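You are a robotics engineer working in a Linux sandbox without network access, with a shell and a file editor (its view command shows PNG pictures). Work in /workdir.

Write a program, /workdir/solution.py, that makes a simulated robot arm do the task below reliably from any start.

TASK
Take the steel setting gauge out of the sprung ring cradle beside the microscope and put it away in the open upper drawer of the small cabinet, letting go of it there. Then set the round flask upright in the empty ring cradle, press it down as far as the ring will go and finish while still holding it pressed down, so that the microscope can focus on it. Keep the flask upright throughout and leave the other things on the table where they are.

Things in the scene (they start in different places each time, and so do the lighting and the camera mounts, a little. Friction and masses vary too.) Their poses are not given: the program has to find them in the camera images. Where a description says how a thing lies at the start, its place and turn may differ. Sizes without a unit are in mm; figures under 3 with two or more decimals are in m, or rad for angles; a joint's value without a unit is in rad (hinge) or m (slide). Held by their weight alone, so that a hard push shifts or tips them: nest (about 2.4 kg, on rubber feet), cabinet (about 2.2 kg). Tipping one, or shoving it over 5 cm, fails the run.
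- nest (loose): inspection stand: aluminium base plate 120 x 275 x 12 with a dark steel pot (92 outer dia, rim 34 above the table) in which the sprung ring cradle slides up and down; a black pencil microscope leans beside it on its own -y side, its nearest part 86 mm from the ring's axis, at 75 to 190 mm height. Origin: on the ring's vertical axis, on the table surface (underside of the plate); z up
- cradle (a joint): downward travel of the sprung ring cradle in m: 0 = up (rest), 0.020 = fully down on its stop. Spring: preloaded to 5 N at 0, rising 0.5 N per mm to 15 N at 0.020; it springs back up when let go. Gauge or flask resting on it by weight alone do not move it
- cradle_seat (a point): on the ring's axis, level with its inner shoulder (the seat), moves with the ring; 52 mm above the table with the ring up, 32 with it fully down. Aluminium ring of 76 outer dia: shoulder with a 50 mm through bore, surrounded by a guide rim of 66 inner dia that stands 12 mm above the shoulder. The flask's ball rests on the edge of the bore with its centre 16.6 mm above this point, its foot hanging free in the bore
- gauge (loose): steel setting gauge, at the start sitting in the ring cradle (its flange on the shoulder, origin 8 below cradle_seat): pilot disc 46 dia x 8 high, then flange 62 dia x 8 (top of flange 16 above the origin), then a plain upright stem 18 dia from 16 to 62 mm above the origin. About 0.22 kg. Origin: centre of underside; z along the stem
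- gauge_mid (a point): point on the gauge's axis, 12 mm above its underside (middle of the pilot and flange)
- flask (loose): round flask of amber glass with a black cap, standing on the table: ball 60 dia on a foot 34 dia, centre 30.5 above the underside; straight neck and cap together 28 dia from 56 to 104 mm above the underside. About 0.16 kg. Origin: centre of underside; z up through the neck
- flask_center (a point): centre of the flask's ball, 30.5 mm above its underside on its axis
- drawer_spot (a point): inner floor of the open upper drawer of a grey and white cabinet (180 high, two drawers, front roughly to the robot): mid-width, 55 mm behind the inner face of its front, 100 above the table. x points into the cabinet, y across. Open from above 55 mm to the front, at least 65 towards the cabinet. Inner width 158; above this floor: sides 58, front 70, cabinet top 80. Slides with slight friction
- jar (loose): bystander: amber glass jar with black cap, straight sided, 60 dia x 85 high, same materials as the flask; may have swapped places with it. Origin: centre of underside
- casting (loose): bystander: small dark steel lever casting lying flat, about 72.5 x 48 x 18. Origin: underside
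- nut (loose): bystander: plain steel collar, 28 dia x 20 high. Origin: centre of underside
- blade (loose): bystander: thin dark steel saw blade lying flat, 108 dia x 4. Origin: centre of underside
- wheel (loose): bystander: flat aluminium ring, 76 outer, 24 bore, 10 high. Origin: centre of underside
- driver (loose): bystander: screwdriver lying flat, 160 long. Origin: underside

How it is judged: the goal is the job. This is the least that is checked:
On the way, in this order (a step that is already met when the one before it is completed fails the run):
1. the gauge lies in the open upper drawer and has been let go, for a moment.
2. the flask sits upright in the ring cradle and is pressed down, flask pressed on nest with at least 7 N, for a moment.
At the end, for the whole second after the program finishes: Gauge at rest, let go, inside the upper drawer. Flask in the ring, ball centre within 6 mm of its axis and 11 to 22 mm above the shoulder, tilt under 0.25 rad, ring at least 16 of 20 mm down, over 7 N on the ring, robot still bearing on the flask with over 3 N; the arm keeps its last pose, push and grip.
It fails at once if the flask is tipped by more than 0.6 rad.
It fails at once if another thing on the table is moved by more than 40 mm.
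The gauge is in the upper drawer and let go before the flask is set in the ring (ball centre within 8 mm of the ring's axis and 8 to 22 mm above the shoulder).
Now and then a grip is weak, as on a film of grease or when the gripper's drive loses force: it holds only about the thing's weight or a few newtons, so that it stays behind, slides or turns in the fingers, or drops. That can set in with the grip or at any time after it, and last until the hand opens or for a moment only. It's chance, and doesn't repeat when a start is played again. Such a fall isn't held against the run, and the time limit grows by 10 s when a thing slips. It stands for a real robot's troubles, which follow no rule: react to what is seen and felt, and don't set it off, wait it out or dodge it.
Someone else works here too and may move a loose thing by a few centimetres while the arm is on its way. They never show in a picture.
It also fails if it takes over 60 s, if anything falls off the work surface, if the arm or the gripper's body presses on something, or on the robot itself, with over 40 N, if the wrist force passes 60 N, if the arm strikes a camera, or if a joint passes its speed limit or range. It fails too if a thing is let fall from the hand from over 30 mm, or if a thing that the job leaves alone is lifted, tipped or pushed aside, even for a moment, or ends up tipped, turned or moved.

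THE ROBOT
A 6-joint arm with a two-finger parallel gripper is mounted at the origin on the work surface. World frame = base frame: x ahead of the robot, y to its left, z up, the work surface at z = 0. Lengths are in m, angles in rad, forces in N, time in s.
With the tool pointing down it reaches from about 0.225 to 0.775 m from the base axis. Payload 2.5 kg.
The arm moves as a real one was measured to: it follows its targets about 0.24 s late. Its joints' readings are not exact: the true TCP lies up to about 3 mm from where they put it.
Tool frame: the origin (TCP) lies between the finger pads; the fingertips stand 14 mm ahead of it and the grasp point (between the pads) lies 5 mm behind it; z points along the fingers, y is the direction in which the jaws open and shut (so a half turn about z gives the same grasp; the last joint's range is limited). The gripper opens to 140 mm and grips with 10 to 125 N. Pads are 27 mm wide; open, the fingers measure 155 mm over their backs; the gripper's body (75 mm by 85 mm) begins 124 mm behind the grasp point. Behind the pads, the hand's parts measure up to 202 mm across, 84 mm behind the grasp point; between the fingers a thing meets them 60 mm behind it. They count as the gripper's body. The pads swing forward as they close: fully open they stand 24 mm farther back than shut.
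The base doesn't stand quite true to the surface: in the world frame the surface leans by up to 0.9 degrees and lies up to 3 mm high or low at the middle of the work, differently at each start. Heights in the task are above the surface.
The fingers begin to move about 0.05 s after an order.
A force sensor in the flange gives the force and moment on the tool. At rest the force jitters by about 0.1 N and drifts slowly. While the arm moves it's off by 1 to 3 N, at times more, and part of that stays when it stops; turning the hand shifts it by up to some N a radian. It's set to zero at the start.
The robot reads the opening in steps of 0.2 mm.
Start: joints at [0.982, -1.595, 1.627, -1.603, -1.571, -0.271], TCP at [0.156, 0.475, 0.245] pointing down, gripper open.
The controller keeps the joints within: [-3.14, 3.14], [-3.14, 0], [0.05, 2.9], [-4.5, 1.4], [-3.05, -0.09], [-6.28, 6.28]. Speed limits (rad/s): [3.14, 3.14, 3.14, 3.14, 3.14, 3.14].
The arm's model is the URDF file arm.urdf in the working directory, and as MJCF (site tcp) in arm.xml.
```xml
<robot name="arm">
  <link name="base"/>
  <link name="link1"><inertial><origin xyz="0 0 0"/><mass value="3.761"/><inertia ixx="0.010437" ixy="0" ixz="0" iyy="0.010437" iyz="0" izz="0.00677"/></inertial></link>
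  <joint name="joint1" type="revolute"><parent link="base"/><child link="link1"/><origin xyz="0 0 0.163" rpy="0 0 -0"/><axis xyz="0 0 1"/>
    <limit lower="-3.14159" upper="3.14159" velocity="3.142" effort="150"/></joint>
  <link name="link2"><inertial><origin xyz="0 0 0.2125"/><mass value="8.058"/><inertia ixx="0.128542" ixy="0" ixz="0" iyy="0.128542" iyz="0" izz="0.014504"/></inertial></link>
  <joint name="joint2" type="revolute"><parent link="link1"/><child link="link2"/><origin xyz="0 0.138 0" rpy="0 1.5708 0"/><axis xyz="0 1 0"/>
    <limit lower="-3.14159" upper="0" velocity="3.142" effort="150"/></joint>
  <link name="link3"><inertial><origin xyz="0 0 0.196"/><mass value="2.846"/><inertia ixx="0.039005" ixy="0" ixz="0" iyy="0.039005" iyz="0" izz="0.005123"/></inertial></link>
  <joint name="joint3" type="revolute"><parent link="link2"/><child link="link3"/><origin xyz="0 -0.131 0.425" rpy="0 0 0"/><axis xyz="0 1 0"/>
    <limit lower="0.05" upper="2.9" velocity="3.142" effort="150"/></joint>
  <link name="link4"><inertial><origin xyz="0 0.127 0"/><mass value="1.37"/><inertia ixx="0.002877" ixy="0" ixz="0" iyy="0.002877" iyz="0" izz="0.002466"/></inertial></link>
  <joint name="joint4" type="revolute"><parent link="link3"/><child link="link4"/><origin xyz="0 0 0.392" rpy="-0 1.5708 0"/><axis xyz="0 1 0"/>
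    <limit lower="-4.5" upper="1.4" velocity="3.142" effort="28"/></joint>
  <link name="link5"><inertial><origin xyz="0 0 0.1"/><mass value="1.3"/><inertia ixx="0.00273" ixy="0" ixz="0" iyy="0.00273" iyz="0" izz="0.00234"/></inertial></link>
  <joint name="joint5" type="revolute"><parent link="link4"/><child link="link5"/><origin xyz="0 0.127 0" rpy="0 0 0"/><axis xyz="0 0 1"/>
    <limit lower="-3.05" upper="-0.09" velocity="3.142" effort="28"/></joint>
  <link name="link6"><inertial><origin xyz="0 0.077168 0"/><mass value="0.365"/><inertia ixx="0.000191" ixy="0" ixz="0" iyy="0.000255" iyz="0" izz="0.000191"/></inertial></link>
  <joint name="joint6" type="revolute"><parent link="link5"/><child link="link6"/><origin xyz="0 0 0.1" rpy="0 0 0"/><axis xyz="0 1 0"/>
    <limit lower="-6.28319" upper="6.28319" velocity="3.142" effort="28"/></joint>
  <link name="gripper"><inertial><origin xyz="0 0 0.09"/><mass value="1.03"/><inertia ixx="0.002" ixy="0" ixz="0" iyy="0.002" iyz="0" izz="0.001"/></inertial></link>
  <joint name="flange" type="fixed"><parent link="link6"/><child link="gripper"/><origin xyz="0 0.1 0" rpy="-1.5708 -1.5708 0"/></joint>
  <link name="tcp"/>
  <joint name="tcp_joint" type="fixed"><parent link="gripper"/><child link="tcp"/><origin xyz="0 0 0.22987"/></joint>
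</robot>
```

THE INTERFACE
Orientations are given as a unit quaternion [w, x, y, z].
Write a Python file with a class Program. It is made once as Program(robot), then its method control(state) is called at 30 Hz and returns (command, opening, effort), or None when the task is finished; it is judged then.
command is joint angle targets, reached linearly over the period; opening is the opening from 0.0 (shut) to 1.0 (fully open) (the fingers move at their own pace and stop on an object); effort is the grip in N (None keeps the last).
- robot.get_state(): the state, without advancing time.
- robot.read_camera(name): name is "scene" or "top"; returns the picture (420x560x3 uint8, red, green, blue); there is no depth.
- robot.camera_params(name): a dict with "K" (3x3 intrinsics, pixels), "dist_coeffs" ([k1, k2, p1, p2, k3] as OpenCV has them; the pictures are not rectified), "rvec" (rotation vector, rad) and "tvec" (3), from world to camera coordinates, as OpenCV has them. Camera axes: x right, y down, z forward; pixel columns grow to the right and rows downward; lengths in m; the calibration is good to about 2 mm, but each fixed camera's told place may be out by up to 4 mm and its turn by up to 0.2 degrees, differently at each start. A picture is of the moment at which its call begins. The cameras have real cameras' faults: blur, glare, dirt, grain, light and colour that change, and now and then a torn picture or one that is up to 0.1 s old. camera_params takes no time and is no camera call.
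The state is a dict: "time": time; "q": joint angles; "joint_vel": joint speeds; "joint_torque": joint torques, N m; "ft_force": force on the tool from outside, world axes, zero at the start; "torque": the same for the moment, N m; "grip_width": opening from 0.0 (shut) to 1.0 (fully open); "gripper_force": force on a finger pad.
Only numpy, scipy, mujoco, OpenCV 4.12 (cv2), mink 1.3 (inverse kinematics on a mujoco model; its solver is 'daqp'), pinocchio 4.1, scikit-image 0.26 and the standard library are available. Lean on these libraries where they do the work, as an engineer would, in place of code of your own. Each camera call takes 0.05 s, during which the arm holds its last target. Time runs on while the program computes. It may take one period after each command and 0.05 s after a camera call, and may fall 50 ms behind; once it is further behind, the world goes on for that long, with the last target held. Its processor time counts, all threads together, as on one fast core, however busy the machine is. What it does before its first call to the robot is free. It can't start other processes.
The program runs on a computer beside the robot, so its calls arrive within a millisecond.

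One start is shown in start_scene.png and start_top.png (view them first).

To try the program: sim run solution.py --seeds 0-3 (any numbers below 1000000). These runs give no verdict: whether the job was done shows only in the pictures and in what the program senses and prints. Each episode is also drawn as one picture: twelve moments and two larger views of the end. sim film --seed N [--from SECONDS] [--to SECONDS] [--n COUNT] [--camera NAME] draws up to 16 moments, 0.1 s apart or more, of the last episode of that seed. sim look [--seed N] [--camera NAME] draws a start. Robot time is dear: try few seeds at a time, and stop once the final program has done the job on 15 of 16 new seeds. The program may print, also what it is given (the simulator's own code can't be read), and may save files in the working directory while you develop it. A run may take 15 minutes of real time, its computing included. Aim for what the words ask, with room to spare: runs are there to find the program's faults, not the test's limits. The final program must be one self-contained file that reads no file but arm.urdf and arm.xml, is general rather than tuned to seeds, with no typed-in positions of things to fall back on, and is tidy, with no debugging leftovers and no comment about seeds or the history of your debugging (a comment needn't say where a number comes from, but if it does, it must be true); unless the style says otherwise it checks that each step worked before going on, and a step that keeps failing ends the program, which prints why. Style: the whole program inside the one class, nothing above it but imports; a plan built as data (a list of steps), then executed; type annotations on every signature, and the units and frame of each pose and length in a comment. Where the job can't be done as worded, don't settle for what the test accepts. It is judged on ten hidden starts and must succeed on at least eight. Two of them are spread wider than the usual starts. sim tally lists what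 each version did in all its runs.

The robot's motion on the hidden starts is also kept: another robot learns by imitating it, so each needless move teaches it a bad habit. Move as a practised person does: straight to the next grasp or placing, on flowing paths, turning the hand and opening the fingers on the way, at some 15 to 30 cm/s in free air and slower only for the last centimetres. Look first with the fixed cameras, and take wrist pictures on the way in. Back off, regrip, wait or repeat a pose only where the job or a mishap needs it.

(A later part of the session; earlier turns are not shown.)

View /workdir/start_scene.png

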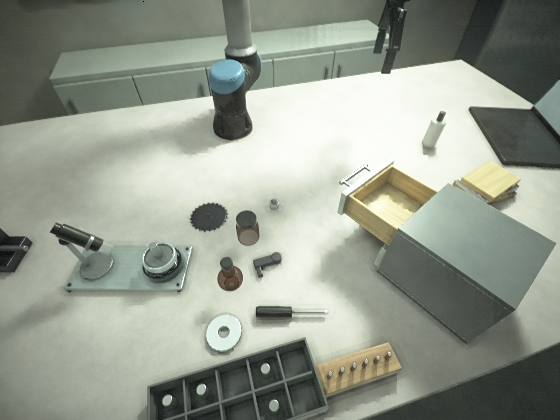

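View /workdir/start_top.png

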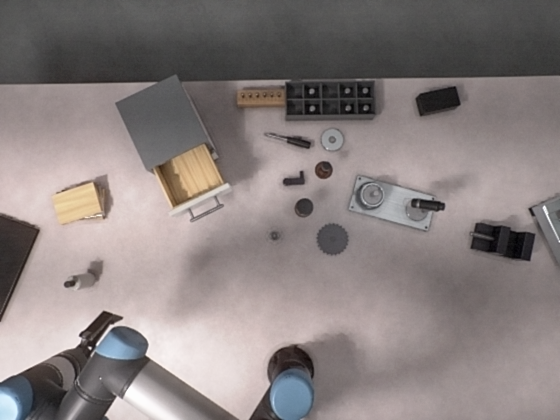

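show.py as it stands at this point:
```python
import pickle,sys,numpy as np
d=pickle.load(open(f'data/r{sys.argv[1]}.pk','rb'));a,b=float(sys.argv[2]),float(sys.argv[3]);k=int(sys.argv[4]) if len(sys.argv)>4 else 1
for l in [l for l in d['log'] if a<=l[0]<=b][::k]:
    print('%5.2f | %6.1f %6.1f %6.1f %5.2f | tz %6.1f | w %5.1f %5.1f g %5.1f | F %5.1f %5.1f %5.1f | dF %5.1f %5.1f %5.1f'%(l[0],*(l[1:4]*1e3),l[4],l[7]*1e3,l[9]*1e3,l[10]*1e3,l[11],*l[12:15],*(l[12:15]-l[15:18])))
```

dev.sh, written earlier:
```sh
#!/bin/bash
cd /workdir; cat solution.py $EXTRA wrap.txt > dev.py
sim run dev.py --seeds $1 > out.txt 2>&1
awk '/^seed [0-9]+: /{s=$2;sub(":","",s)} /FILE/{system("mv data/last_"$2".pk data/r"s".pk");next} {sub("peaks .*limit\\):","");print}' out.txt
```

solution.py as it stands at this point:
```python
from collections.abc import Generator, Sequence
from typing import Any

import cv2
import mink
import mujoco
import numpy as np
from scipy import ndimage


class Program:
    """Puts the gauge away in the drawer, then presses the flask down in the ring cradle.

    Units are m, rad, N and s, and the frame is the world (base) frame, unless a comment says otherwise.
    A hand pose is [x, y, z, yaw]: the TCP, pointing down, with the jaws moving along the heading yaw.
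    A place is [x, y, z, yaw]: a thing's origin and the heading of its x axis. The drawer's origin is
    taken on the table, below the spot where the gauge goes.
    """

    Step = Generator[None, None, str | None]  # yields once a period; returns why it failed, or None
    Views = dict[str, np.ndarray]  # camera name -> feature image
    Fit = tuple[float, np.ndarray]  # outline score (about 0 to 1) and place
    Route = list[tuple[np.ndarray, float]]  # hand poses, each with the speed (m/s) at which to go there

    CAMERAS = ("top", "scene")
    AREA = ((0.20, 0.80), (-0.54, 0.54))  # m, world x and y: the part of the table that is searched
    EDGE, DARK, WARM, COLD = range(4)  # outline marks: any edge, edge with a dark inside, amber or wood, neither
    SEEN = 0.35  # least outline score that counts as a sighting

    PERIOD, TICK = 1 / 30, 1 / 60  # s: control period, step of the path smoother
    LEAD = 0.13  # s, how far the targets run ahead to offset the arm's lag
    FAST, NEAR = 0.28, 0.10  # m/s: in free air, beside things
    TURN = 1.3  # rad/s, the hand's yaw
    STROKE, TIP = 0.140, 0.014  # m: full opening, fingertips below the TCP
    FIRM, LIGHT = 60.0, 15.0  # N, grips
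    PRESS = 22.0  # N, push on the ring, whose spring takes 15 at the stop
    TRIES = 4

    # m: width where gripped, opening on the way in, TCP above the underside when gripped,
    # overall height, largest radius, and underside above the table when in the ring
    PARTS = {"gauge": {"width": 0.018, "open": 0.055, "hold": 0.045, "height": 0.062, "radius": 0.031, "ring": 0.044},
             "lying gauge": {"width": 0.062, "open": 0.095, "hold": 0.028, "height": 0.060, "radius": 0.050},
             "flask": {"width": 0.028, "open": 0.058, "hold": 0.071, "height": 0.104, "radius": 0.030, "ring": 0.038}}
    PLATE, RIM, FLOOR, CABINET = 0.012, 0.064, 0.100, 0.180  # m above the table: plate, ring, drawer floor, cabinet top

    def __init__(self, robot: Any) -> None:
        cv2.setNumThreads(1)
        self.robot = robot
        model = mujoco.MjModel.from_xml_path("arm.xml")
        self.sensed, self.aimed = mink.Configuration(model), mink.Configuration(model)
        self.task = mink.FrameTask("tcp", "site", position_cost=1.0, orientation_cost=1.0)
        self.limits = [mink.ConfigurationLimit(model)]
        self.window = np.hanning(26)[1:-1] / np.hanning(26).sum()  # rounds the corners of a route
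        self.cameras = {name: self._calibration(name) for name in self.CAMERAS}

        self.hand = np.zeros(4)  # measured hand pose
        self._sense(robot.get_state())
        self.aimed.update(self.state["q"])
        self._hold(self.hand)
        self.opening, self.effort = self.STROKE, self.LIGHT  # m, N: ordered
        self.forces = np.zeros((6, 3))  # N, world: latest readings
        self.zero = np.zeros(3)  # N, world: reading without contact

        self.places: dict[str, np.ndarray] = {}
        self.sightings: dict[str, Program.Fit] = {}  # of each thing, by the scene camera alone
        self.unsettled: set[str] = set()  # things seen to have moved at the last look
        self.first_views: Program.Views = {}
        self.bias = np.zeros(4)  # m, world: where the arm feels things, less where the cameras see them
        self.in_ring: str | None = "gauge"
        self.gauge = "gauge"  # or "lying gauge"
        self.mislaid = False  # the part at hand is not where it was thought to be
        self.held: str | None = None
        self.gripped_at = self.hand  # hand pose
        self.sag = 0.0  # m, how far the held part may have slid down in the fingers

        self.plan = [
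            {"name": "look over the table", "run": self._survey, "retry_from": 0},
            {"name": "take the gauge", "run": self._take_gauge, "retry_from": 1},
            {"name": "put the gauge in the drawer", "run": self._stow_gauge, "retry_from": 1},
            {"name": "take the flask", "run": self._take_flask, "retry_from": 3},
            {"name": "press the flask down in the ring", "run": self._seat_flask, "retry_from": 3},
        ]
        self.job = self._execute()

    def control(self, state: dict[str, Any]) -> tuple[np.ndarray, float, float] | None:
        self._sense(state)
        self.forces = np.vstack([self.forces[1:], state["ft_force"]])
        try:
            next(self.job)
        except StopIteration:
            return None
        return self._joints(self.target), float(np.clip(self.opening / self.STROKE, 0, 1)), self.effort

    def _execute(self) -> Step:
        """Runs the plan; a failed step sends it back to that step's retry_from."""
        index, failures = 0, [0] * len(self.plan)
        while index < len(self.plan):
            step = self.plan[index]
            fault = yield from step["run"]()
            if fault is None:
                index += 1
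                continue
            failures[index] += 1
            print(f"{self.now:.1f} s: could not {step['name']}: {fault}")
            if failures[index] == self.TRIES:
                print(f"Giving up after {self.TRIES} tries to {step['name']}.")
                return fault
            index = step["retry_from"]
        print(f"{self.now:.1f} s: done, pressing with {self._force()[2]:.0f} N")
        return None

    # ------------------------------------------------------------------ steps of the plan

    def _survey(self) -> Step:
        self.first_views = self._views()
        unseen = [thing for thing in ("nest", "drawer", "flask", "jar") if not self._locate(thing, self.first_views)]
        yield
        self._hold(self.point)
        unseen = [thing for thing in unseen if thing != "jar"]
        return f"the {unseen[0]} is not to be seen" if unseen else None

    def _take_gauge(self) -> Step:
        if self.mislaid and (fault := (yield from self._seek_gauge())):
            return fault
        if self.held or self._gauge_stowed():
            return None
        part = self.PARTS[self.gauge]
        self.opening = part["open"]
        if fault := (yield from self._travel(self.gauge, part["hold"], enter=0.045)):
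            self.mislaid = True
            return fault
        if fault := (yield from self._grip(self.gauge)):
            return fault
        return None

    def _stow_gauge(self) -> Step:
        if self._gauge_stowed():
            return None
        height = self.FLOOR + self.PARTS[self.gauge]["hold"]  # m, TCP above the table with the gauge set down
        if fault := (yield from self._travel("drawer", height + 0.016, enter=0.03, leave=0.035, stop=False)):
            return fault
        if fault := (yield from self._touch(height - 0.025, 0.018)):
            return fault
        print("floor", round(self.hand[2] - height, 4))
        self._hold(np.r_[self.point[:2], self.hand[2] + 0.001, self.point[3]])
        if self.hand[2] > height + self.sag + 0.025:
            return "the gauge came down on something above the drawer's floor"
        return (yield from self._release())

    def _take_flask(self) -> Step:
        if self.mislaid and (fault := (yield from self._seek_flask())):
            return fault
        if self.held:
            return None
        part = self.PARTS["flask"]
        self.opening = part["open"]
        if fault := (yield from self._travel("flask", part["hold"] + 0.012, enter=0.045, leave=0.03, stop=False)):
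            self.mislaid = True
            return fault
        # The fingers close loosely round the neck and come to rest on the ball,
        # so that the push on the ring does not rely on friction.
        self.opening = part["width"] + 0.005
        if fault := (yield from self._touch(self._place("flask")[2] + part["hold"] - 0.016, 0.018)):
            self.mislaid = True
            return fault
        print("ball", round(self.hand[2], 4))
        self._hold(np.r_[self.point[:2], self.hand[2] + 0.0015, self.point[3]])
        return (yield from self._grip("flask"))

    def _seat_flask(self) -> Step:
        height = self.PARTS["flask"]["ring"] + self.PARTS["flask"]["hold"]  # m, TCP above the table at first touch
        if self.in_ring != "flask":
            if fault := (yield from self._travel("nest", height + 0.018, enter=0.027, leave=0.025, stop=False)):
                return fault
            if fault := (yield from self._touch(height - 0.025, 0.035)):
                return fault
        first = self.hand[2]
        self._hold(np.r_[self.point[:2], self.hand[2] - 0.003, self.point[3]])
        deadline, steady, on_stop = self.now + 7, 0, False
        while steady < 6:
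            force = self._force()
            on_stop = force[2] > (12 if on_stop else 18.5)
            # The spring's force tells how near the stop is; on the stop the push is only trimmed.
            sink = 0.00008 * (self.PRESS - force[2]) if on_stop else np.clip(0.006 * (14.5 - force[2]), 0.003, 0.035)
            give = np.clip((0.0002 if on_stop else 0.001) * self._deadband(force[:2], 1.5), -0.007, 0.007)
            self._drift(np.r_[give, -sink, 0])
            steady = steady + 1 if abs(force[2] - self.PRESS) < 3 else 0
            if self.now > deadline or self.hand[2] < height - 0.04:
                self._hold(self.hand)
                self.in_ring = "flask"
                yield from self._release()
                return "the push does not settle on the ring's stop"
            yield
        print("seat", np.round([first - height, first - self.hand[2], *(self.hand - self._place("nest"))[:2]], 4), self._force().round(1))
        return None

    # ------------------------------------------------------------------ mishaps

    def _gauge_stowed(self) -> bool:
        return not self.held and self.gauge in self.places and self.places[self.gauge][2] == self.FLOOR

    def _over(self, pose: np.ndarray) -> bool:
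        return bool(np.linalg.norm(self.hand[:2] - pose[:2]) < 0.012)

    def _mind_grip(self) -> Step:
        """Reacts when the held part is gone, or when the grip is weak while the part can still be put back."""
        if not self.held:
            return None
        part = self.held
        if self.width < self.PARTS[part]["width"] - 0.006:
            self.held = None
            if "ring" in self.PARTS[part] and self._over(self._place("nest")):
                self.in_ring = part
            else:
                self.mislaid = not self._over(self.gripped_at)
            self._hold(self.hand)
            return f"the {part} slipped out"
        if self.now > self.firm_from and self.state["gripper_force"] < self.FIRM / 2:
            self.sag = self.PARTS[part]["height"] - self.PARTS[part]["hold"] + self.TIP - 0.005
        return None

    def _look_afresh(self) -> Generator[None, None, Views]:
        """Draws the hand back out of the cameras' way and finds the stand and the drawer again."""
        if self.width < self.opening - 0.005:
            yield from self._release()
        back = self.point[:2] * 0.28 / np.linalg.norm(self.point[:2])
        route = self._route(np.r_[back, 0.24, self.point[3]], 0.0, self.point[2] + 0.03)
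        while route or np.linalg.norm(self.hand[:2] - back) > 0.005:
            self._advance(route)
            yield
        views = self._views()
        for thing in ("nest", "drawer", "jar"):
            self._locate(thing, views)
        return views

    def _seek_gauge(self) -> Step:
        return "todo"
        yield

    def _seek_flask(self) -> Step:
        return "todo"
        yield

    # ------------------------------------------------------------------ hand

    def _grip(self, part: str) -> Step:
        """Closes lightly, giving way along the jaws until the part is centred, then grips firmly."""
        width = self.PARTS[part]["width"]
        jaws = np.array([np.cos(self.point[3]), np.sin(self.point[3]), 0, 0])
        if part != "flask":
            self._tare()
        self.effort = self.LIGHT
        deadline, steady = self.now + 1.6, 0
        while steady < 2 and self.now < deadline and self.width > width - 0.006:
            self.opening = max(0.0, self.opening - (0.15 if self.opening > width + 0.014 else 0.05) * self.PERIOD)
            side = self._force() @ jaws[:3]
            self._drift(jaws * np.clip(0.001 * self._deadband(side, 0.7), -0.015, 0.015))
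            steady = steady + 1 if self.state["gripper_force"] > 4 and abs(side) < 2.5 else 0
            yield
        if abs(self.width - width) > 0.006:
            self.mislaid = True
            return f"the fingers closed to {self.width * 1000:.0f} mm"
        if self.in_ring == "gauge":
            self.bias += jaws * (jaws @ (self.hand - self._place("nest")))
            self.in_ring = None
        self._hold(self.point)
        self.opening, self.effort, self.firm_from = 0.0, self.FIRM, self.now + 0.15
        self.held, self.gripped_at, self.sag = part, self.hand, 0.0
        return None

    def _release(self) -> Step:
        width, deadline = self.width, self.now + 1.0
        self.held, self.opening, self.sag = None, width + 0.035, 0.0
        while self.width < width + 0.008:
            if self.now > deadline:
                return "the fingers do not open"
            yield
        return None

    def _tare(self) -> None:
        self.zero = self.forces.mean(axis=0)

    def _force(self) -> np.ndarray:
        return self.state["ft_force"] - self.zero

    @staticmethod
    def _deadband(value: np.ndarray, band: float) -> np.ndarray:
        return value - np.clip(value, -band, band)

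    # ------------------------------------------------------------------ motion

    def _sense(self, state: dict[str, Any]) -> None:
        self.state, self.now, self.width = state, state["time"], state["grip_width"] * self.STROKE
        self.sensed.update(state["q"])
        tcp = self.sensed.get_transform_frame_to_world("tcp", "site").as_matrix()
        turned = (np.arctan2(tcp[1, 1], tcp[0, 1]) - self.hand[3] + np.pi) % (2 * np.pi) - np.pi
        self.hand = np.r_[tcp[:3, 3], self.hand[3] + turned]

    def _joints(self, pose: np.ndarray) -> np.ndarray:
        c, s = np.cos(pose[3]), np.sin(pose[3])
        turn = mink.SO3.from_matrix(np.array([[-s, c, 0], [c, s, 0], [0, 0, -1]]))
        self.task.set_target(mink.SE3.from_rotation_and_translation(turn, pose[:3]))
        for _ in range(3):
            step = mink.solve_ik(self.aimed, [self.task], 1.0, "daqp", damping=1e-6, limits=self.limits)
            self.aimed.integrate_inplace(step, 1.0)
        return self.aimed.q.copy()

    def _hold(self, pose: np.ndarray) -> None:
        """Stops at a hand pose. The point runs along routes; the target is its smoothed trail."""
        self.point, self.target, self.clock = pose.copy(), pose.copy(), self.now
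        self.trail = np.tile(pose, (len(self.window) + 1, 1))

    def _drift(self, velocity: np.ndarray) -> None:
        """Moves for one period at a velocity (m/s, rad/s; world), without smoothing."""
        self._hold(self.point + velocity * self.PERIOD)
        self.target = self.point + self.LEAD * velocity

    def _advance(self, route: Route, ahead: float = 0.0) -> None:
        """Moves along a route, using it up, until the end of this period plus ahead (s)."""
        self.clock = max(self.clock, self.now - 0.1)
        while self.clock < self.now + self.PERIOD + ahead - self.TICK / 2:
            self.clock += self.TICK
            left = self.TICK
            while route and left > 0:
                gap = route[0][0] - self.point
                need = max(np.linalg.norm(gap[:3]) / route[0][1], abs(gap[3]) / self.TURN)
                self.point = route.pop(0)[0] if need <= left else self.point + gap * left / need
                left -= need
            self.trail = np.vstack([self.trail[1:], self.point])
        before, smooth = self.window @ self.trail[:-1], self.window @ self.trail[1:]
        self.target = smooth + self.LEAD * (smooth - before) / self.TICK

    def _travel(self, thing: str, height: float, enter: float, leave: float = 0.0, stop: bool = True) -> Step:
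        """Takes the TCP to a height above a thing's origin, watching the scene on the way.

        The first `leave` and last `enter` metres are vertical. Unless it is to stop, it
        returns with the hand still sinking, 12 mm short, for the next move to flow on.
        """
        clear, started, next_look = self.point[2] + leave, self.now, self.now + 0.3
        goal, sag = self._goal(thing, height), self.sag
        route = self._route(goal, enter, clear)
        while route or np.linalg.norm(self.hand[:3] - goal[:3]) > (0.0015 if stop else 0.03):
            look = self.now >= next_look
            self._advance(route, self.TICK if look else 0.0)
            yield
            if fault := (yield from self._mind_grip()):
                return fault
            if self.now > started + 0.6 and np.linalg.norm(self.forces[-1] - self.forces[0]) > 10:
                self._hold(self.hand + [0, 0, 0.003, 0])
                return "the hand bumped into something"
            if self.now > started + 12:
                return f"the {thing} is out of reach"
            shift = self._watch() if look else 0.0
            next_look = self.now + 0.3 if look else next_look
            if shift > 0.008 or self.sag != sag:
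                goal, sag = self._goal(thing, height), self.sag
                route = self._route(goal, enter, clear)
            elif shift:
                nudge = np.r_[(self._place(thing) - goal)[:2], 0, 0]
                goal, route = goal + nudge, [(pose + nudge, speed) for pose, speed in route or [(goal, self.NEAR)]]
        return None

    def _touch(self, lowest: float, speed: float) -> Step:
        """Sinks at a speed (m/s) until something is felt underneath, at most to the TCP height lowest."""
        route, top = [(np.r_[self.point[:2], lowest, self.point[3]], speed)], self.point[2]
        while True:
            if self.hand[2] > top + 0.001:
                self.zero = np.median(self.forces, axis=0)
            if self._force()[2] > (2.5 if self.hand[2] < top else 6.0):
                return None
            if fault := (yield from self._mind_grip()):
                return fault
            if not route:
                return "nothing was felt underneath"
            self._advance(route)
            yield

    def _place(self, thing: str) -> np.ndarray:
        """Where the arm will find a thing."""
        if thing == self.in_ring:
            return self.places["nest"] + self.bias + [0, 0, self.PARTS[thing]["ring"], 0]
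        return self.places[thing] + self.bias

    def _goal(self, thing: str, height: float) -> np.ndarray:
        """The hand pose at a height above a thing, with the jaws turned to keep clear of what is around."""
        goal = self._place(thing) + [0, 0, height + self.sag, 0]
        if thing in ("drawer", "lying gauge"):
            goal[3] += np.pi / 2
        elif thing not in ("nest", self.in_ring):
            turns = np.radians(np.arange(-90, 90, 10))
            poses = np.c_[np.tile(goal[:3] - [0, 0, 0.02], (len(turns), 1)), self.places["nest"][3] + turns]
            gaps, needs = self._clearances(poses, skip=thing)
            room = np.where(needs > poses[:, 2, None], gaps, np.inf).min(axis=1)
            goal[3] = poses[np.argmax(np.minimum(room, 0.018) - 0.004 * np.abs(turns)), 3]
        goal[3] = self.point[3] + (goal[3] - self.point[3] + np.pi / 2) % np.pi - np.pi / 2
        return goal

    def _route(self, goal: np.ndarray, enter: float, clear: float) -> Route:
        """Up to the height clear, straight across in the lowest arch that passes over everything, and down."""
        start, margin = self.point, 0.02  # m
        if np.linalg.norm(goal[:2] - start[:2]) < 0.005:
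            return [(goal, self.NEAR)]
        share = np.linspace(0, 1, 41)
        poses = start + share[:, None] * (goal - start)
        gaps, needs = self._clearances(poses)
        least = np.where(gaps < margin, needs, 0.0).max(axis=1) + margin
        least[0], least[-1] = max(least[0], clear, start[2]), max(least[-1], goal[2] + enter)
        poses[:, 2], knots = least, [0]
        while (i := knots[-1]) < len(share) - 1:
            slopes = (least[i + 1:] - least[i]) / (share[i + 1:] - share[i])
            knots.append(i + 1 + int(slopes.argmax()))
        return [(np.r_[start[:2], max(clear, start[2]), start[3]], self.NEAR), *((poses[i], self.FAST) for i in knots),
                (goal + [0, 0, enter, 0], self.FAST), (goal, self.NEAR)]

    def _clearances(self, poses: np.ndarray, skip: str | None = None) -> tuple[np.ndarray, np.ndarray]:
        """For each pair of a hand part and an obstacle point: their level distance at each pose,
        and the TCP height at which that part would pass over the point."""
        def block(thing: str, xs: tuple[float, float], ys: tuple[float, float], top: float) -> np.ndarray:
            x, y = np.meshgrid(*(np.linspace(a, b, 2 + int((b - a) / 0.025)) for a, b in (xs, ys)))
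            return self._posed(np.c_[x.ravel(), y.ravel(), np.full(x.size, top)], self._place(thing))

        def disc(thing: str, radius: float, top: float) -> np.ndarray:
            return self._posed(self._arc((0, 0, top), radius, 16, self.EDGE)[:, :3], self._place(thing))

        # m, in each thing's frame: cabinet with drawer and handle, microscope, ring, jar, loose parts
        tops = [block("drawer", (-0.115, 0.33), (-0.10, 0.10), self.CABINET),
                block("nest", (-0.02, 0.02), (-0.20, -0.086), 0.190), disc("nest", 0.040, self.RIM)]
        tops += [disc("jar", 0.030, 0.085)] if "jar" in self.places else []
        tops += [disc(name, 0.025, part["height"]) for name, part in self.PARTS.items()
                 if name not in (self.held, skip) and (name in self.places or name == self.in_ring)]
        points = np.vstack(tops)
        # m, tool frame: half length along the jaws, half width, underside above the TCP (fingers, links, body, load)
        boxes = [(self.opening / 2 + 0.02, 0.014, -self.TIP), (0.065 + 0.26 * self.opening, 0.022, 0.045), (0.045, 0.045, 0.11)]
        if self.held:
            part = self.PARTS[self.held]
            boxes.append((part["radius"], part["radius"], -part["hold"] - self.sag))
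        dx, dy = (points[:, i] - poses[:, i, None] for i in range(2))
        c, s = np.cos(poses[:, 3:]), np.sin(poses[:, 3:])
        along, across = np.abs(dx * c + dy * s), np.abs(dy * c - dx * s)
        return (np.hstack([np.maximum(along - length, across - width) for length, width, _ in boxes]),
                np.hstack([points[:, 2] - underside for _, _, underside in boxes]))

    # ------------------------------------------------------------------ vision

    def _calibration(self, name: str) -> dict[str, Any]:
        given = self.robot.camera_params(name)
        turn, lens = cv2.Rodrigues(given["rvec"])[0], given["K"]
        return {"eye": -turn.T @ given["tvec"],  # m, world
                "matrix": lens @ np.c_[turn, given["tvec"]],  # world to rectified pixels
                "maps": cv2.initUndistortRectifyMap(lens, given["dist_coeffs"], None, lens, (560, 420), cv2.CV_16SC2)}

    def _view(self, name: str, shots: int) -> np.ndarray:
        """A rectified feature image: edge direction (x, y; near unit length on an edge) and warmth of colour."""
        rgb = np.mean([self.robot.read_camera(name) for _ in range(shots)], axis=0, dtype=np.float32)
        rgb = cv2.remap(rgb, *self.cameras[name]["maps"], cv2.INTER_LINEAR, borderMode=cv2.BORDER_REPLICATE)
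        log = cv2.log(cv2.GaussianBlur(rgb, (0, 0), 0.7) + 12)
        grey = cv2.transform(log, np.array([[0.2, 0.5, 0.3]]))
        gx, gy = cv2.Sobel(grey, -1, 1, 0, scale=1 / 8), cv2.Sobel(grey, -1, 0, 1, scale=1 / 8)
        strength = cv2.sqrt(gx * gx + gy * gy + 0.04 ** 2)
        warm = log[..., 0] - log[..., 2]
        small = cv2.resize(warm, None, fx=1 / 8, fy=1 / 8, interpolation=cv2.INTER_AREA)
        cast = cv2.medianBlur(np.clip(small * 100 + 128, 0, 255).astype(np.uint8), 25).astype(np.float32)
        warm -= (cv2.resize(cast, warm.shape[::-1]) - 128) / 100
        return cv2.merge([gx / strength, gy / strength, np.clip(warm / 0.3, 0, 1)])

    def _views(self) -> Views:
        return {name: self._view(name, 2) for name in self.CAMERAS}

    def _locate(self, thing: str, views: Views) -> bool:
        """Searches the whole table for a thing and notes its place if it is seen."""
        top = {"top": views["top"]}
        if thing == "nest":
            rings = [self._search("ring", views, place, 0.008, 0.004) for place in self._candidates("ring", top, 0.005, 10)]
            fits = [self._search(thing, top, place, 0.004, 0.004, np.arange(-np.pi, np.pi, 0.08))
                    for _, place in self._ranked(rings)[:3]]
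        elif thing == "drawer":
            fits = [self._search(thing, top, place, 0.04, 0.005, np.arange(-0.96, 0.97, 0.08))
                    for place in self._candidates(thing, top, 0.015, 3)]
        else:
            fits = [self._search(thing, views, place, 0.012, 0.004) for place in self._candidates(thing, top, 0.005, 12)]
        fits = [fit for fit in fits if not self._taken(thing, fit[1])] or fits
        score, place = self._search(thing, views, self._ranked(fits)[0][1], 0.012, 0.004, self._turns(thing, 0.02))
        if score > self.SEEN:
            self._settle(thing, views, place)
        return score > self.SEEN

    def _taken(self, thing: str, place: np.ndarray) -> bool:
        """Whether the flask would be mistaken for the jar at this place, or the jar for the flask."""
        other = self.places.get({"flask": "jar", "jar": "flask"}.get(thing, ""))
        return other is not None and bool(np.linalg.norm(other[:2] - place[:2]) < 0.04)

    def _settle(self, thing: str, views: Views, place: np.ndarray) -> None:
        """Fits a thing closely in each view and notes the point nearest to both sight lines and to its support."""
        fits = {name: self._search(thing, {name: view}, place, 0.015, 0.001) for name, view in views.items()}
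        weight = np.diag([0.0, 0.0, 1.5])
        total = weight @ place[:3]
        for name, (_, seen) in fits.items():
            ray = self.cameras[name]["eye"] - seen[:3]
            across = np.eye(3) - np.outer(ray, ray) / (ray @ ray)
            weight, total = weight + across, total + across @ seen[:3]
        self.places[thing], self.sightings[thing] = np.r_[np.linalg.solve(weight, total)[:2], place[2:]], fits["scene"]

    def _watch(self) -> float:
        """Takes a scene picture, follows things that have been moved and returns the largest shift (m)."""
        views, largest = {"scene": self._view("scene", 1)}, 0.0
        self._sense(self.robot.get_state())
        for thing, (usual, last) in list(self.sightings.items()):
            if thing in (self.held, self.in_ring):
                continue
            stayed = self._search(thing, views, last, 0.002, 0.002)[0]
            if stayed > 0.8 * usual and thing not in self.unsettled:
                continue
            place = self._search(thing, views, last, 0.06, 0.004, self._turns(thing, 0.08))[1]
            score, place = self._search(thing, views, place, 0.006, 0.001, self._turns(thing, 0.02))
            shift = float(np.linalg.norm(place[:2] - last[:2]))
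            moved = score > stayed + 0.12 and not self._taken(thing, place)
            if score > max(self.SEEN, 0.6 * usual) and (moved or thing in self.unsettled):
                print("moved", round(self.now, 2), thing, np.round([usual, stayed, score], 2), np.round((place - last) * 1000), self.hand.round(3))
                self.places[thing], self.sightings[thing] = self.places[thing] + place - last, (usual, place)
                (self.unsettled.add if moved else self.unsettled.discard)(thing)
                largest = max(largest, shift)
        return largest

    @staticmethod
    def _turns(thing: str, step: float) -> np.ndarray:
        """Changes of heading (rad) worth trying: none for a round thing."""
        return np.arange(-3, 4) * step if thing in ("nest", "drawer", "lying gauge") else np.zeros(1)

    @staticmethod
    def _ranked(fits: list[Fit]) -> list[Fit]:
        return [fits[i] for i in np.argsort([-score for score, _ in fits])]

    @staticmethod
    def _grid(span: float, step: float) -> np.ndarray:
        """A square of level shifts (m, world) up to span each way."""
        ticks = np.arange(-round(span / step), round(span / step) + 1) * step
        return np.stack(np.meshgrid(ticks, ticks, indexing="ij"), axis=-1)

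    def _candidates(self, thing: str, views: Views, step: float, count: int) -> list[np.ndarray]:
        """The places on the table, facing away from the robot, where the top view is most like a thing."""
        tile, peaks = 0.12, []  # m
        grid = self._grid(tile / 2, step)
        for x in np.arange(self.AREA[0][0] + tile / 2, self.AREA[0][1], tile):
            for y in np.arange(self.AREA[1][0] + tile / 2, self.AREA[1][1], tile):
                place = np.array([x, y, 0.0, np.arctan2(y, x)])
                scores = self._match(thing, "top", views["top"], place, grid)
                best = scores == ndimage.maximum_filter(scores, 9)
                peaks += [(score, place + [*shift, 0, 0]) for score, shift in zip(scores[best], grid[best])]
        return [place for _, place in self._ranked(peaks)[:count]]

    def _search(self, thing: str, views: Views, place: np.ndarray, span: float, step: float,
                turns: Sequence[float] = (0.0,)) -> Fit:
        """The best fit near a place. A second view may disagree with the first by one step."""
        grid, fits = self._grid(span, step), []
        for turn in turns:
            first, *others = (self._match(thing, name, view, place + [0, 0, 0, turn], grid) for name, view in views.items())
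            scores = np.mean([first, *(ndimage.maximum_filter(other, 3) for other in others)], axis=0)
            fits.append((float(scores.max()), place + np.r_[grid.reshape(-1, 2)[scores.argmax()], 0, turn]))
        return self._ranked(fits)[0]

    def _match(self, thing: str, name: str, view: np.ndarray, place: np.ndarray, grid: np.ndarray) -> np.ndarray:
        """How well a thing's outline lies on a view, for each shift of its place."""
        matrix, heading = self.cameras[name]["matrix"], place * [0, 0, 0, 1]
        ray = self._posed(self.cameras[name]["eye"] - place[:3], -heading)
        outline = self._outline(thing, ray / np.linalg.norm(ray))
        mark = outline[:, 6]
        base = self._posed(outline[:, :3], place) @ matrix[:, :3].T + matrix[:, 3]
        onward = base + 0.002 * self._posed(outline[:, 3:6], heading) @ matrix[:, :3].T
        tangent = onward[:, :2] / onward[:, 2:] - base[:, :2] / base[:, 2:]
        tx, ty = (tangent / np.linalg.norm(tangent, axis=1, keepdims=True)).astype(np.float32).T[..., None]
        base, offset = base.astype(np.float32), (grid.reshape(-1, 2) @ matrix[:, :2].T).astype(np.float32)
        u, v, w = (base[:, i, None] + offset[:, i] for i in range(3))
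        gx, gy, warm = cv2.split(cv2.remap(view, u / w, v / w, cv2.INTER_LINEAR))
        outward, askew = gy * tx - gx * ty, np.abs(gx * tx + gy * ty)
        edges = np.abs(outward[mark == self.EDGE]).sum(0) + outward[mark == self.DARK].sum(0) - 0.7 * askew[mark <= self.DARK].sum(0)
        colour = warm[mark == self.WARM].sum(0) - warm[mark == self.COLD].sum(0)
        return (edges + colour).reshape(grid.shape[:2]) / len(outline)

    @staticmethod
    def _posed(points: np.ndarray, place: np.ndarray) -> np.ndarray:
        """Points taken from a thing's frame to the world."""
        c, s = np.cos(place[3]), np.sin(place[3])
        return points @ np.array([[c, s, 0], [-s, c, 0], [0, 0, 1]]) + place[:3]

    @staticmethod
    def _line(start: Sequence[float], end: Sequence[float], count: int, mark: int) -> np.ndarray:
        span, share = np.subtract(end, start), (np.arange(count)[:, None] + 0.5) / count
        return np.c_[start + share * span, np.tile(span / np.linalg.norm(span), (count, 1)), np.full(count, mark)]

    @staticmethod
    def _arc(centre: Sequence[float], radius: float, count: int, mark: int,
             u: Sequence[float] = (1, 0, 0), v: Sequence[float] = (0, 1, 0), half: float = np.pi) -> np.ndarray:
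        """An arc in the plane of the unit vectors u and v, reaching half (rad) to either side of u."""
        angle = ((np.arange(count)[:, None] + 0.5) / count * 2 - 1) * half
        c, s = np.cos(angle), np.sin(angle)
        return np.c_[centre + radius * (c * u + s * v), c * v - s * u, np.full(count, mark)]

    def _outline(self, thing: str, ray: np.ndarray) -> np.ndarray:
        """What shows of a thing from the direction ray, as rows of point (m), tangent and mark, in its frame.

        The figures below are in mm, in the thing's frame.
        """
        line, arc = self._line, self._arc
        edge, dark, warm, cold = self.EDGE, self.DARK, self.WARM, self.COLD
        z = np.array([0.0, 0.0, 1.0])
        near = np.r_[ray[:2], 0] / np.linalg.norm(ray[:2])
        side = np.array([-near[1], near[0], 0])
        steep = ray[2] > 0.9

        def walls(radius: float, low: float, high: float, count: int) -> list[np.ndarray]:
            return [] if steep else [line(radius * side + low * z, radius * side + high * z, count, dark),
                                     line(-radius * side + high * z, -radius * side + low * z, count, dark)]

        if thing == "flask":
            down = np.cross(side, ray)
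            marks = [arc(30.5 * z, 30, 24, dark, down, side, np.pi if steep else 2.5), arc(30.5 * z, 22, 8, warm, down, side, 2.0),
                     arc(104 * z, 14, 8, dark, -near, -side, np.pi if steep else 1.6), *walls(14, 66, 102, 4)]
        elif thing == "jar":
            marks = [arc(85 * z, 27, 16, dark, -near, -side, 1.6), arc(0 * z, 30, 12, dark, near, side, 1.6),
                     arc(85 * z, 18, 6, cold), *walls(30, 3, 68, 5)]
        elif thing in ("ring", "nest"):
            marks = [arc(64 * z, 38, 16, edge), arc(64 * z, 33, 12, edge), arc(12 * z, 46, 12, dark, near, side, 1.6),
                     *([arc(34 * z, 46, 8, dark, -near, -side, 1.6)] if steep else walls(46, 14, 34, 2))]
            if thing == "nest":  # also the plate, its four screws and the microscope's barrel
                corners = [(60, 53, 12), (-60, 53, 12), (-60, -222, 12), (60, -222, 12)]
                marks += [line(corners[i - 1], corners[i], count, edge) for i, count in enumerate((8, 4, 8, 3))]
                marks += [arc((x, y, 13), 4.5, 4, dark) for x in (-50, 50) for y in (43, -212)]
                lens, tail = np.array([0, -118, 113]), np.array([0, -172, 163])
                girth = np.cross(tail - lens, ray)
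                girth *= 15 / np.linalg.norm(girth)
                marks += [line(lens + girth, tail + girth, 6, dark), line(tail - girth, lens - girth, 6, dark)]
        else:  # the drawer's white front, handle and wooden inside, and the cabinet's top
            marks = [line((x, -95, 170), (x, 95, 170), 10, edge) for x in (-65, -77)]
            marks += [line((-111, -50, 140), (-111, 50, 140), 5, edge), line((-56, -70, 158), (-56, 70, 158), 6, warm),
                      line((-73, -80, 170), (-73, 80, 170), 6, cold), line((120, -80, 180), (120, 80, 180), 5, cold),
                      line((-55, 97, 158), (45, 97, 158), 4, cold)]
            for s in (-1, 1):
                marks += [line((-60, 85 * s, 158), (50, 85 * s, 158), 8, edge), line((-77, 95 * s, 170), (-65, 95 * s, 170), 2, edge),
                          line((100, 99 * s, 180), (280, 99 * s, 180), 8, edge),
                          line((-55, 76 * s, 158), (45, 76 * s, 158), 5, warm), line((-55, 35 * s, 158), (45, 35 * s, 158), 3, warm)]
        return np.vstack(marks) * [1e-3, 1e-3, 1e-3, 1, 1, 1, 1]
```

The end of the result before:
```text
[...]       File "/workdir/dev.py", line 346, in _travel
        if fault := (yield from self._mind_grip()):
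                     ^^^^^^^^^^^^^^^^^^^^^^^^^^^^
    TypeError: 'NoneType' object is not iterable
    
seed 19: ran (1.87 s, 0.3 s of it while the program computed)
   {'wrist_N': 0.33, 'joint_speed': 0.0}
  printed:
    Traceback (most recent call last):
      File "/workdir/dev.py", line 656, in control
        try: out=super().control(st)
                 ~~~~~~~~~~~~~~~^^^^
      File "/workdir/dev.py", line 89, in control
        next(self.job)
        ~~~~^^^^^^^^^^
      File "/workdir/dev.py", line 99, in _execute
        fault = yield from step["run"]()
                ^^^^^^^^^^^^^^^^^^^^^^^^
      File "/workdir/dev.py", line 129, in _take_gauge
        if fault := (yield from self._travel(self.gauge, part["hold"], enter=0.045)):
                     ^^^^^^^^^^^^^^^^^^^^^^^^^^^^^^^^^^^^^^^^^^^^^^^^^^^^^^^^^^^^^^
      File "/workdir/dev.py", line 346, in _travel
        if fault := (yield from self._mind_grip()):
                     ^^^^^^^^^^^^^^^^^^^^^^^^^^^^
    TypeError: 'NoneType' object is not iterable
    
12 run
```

```bash
cd /workdir; python - <<'E'
s=open('solution.py').read()
old=s[s.index('        if self.now > self.firm_from and'):s.index('    def _look_afresh')]
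s=s.replace(old,'''        if self.now < self.firm_from or self.state["gripper_force"] > self.FIRM / 2:
            return None
        if np.linalg.norm(self.target[:2] - self.gripped_at[:2]) > 0.02:
            self.sag = self.PARTS[part]["height"] - self.PARTS[part]["hold"] + self.TIP - 0.005
            return None
        self.held = None
        self._hold(np.r_[self.gripped_at[:2], self.hand[2], self.gripped_at[3]])
        yield from self._touch(self.gripped_at[2], 0.04)
        self._hold(self.hand)
        yield from self._release()
        if "ring" in self.PARTS[part] and self._over(self._place("nest")):
            self.in_ring = part
        return f"the grip on the {part} was weak, so it was put back"

''')
open('solution.py','w').write(s)
E
./dev.sh 1 | grep -v drawn;  python show.py 1 4.6 7.5 2
```

```text
seed 1: ran (17.09 s, 0.29 s of it while the program computed)
   {'wrist_N': 19.06, 'joint_speed': 0.51}
  printed:
    floor -0.0004
    ball 0.0673
    seat [-0.0011  0.0226 -0.0012 -0.0017] [-3.2 -0.6 20.6]
    15.8 s: done, pressing with 21 N
1 run
 4.61 |  570.4 -170.4   89.0  0.27 | tz   89.0 | w  17.1  11.7 g  15.4 | F   1.2   3.0   1.5 | dF  -0.7  -0.0   2.0
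 4.67 |  570.3 -170.4   89.1  0.27 | tz   89.6 | w  14.9   0.0 g  58.7 | F   0.9   2.8   2.4 | dF  -0.9  -0.3   2.9
 4.74 |  570.3 -170.4   89.2  0.27 | tz   92.6 | w  14.9   0.0 g  58.7 | F   1.3   2.9   2.4 | dF  -0.6  -0.2   2.9
 4.81 |  570.3 -170.4   89.3  0.27 | tz   99.0 | w  14.9   0.0 g  58.7 | F   1.3   2.8   0.4 | dF  -0.6  -0.2   0.9
 4.88 |  570.1 -170.2   90.1  0.27 | tz  107.5 | w  14.9   0.0 g  58.5 | F   2.1   2.8  -2.3 | dF   0.2  -0.2  -1.8
 4.94 |  570.1 -170.2   92.5  0.27 | tz  117.6 | w  14.9   0.0 g  58.5 | F   2.3   2.6  -2.6 | dF   0.4  -0.4  -2.1
 5.06 |  570.2 -170.2  101.3  0.27 | tz  129.6 | w  14.9   0.0 g  58.5 | F   1.2   3.0  -2.1 | dF  -0.7  -0.1  -1.6
 5.12 |  570.3 -170.2  107.4  0.27 | tz  140.2 | w  14.9   0.0 g  58.5 | F   2.4   2.4  -2.1 | dF   0.5  -0.6  -1.6
 5.19 |  570.3 -169.5  114.5  0.26 | tz  152.0 | w  14.9   0.0 g  58.5 | F   2.0   1.7  -1.8 | dF   0.1  -1.3  -1.3
 5.26 |  570.6 -166.6  122.7  0.25 | tz  163.7 | w  14.9   0.0 g  58.5 | F   1.7   1.9  -3.9 | dF  -0.2  -1.1  -3.4
 5.33 |  571.1 -159.7  132.1  0.22 | tz  176.9 | w  14.9   0.0 g  58.5 | F   0.7   0.6  -1.9 | dF  -1.2  -2.5  -1.4
 5.44 |  572.9 -138.0  150.5  0.14 | tz  192.6 | w  14.9   0.0 g  58.5 | F   2.3   2.4  -1.8 | dF   0.4  -0.6  -1.3
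 5.51 |  573.9 -123.8  160.7  0.08 | tz  203.0 | w  14.9   0.0 g  58.5 | F   1.6   1.1  -2.1 | dF  -0.3  -1.9  -1.6
 5.58 |  574.9 -108.5  171.1  0.02 | tz  213.5 | w  14.9   0.0 g  58.5 | F   2.5   1.3  -2.1 | dF   0.6  -1.7  -1.6
 5.64 |  576.0  -92.8  181.8 -0.04 | tz  224.0 | w  14.9   0.0 g  58.5 | F   2.3   1.5  -2.6 | dF   0.4  -1.5  -2.1
 5.71 |  576.9  -77.1  192.5 -0.10 | tz  237.1 | w  14.9   0.0 g  58.5 | F   0.5   0.6  -3.9 | dF  -1.4  -2.5  -3.4
 5.83 |  578.6  -49.5  211.1 -0.21 | tz  249.3 | w  14.9   0.0 g  58.5 | F   0.2   1.6  -1.8 | dF  -1.7  -1.4  -1.2
 5.89 |  579.4  -34.8  221.1 -0.26 | tz  251.3 | w  14.9   0.0 g  58.5 | F  -0.1  -0.2  -3.0 | dF  -2.0  -3.2  -2.5
 5.96 |  580.3  -19.2  230.4 -0.33 | tz  249.3 | w  14.9   0.0 g  58.5 | F  -1.0  -0.6  -2.3 | dF  -2.9  -3.6  -1.8
 6.03 |  581.3   -2.6  238.0 -0.39 | tz  246.3 | w  14.9   0.0 g  58.5 | F   0.1  -0.9  -0.7 | dF  -1.8  -3.9  -0.2
 6.09 |  582.3   14.9  242.6 -0.46 | tz  245.0 | w  14.9   0.0 g  58.5 | F  -0.4   0.0  -1.0 | dF  -2.3  -3.0  -0.5
 6.21 |  584.1   47.3  245.1 -0.59 | tz  245.0 | w  14.9   0.0 g  58.5 | F  -1.2   0.8  -1.0 | dF  -3.1  -2.2  -0.5
 6.28 |  584.9   65.0  245.1 -0.66 | tz  245.0 | w  14.9   0.0 g  58.5 | F  -1.5  -1.4  -1.5 | dF  -3.4  -4.4  -1.0
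 6.34 |  586.0   83.4  245.1 -0.73 | tz  245.0 | w  14.9   0.0 g  58.5 | F  -3.1  -1.2  -2.9 | dF  -4.9  -4.2  -2.4
 6.41 |  587.1  102.3  245.1 -0.80 | tz  244.9 | w  14.9   0.0 g  58.5 | F  -1.6  -0.2  -1.0 | dF  -3.5  -3.2  -0.5
 6.47 |  588.2  121.1  245.0 -0.88 | tz  239.6 | w  14.9   0.0 g  58.5 | F  -1.7  -1.4  -2.9 | dF  -3.6  -4.4  -2.4
 6.59 |  590.1  153.5  244.3 -1.00 | tz  215.4 | w  14.9   0.0 g  58.5 | F  -3.4  -0.0  -1.8 | dF  -5.3  -3.0  -1.3
 6.66 |  590.8  168.9  241.8 -1.06 | tz  193.3 | w  14.9   0.0 g  58.5 | F  -4.3  -0.4  -0.1 | dF  -6.2  -3.5   0.4
 6.72 |  591.4  180.1  234.5 -1.10 | tz  176.9 | w  14.9   0.0 g  58.5 | F  -4.0  -0.3   0.8 | dF  -5.9  -3.4   1.3
 6.79 |  591.7  186.3  222.1 -1.13 | tz  169.6 | w  14.9   0.0 g  58.5 | F  -4.4   0.6  -1.9 | dF  -6.3  -2.5  -1.4
 6.86 |  591.7  188.6  207.4 -1.14 | tz  165.4 | w  14.9   0.0 g  58.5 | F  -3.4   0.8  -2.4 | dF  -5.3  -2.2  -1.9
 6.97 |  591.3  189.0  185.9 -1.14 | tz  159.1 | w  14.9   0.0 g  58.4 | F  -4.6  -0.2  -2.5 | dF  -0.5  -0.7  -0.1
 7.04 |  591.1  188.8  177.7 -1.14 | tz  156.7 | w  14.9   0.0 g  58.4 | F  -3.7  -0.5  -2.5 | dF   0.5  -0.1   0.0
 7.11 |  591.0  188.7  171.0 -1.14 | tz  156.7 | w  14.9   0.0 g  58.5 | F  -4.5   0.2  -1.7 | dF  -0.1   0.8   0.8
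 7.17 |  590.8  188.6  165.7 -1.14 | tz  157.2 | w  14.9   0.0 g  58.5 | F  -4.6  -0.5  -2.6 | dF  -0.1   0.0  -0.3
 7.24 |  590.7  188.6  162.1 -1.14 | tz  156.8 | w  14.9   0.0 g  58.5 | F  -4.2  -1.1  -2.7 | dF   0.2  -0.5  -0.5
 7.31 |  590.7  188.5  160.0 -1.14 | tz  155.5 | w  14.9   0.0 g  58.5 | F  -4.4  -0.8  -1.4 | dF   0.0  -0.2   0.8
 7.38 |  590.6  188.5  158.6 -1.14 | tz  154.3 | w  14.9   0.0 g  58.5 | F  -4.3  -1.0  -1.4 | dF   0.1  -0.4   0.7
 7.44 |  590.6  188.5  157.4 -1.14 | tz  153.1 | w  14.9   0.0 g  58.5 | F  -4.6  -0.8  -1.4 | dF  -0.2  -0.2   0.7
```

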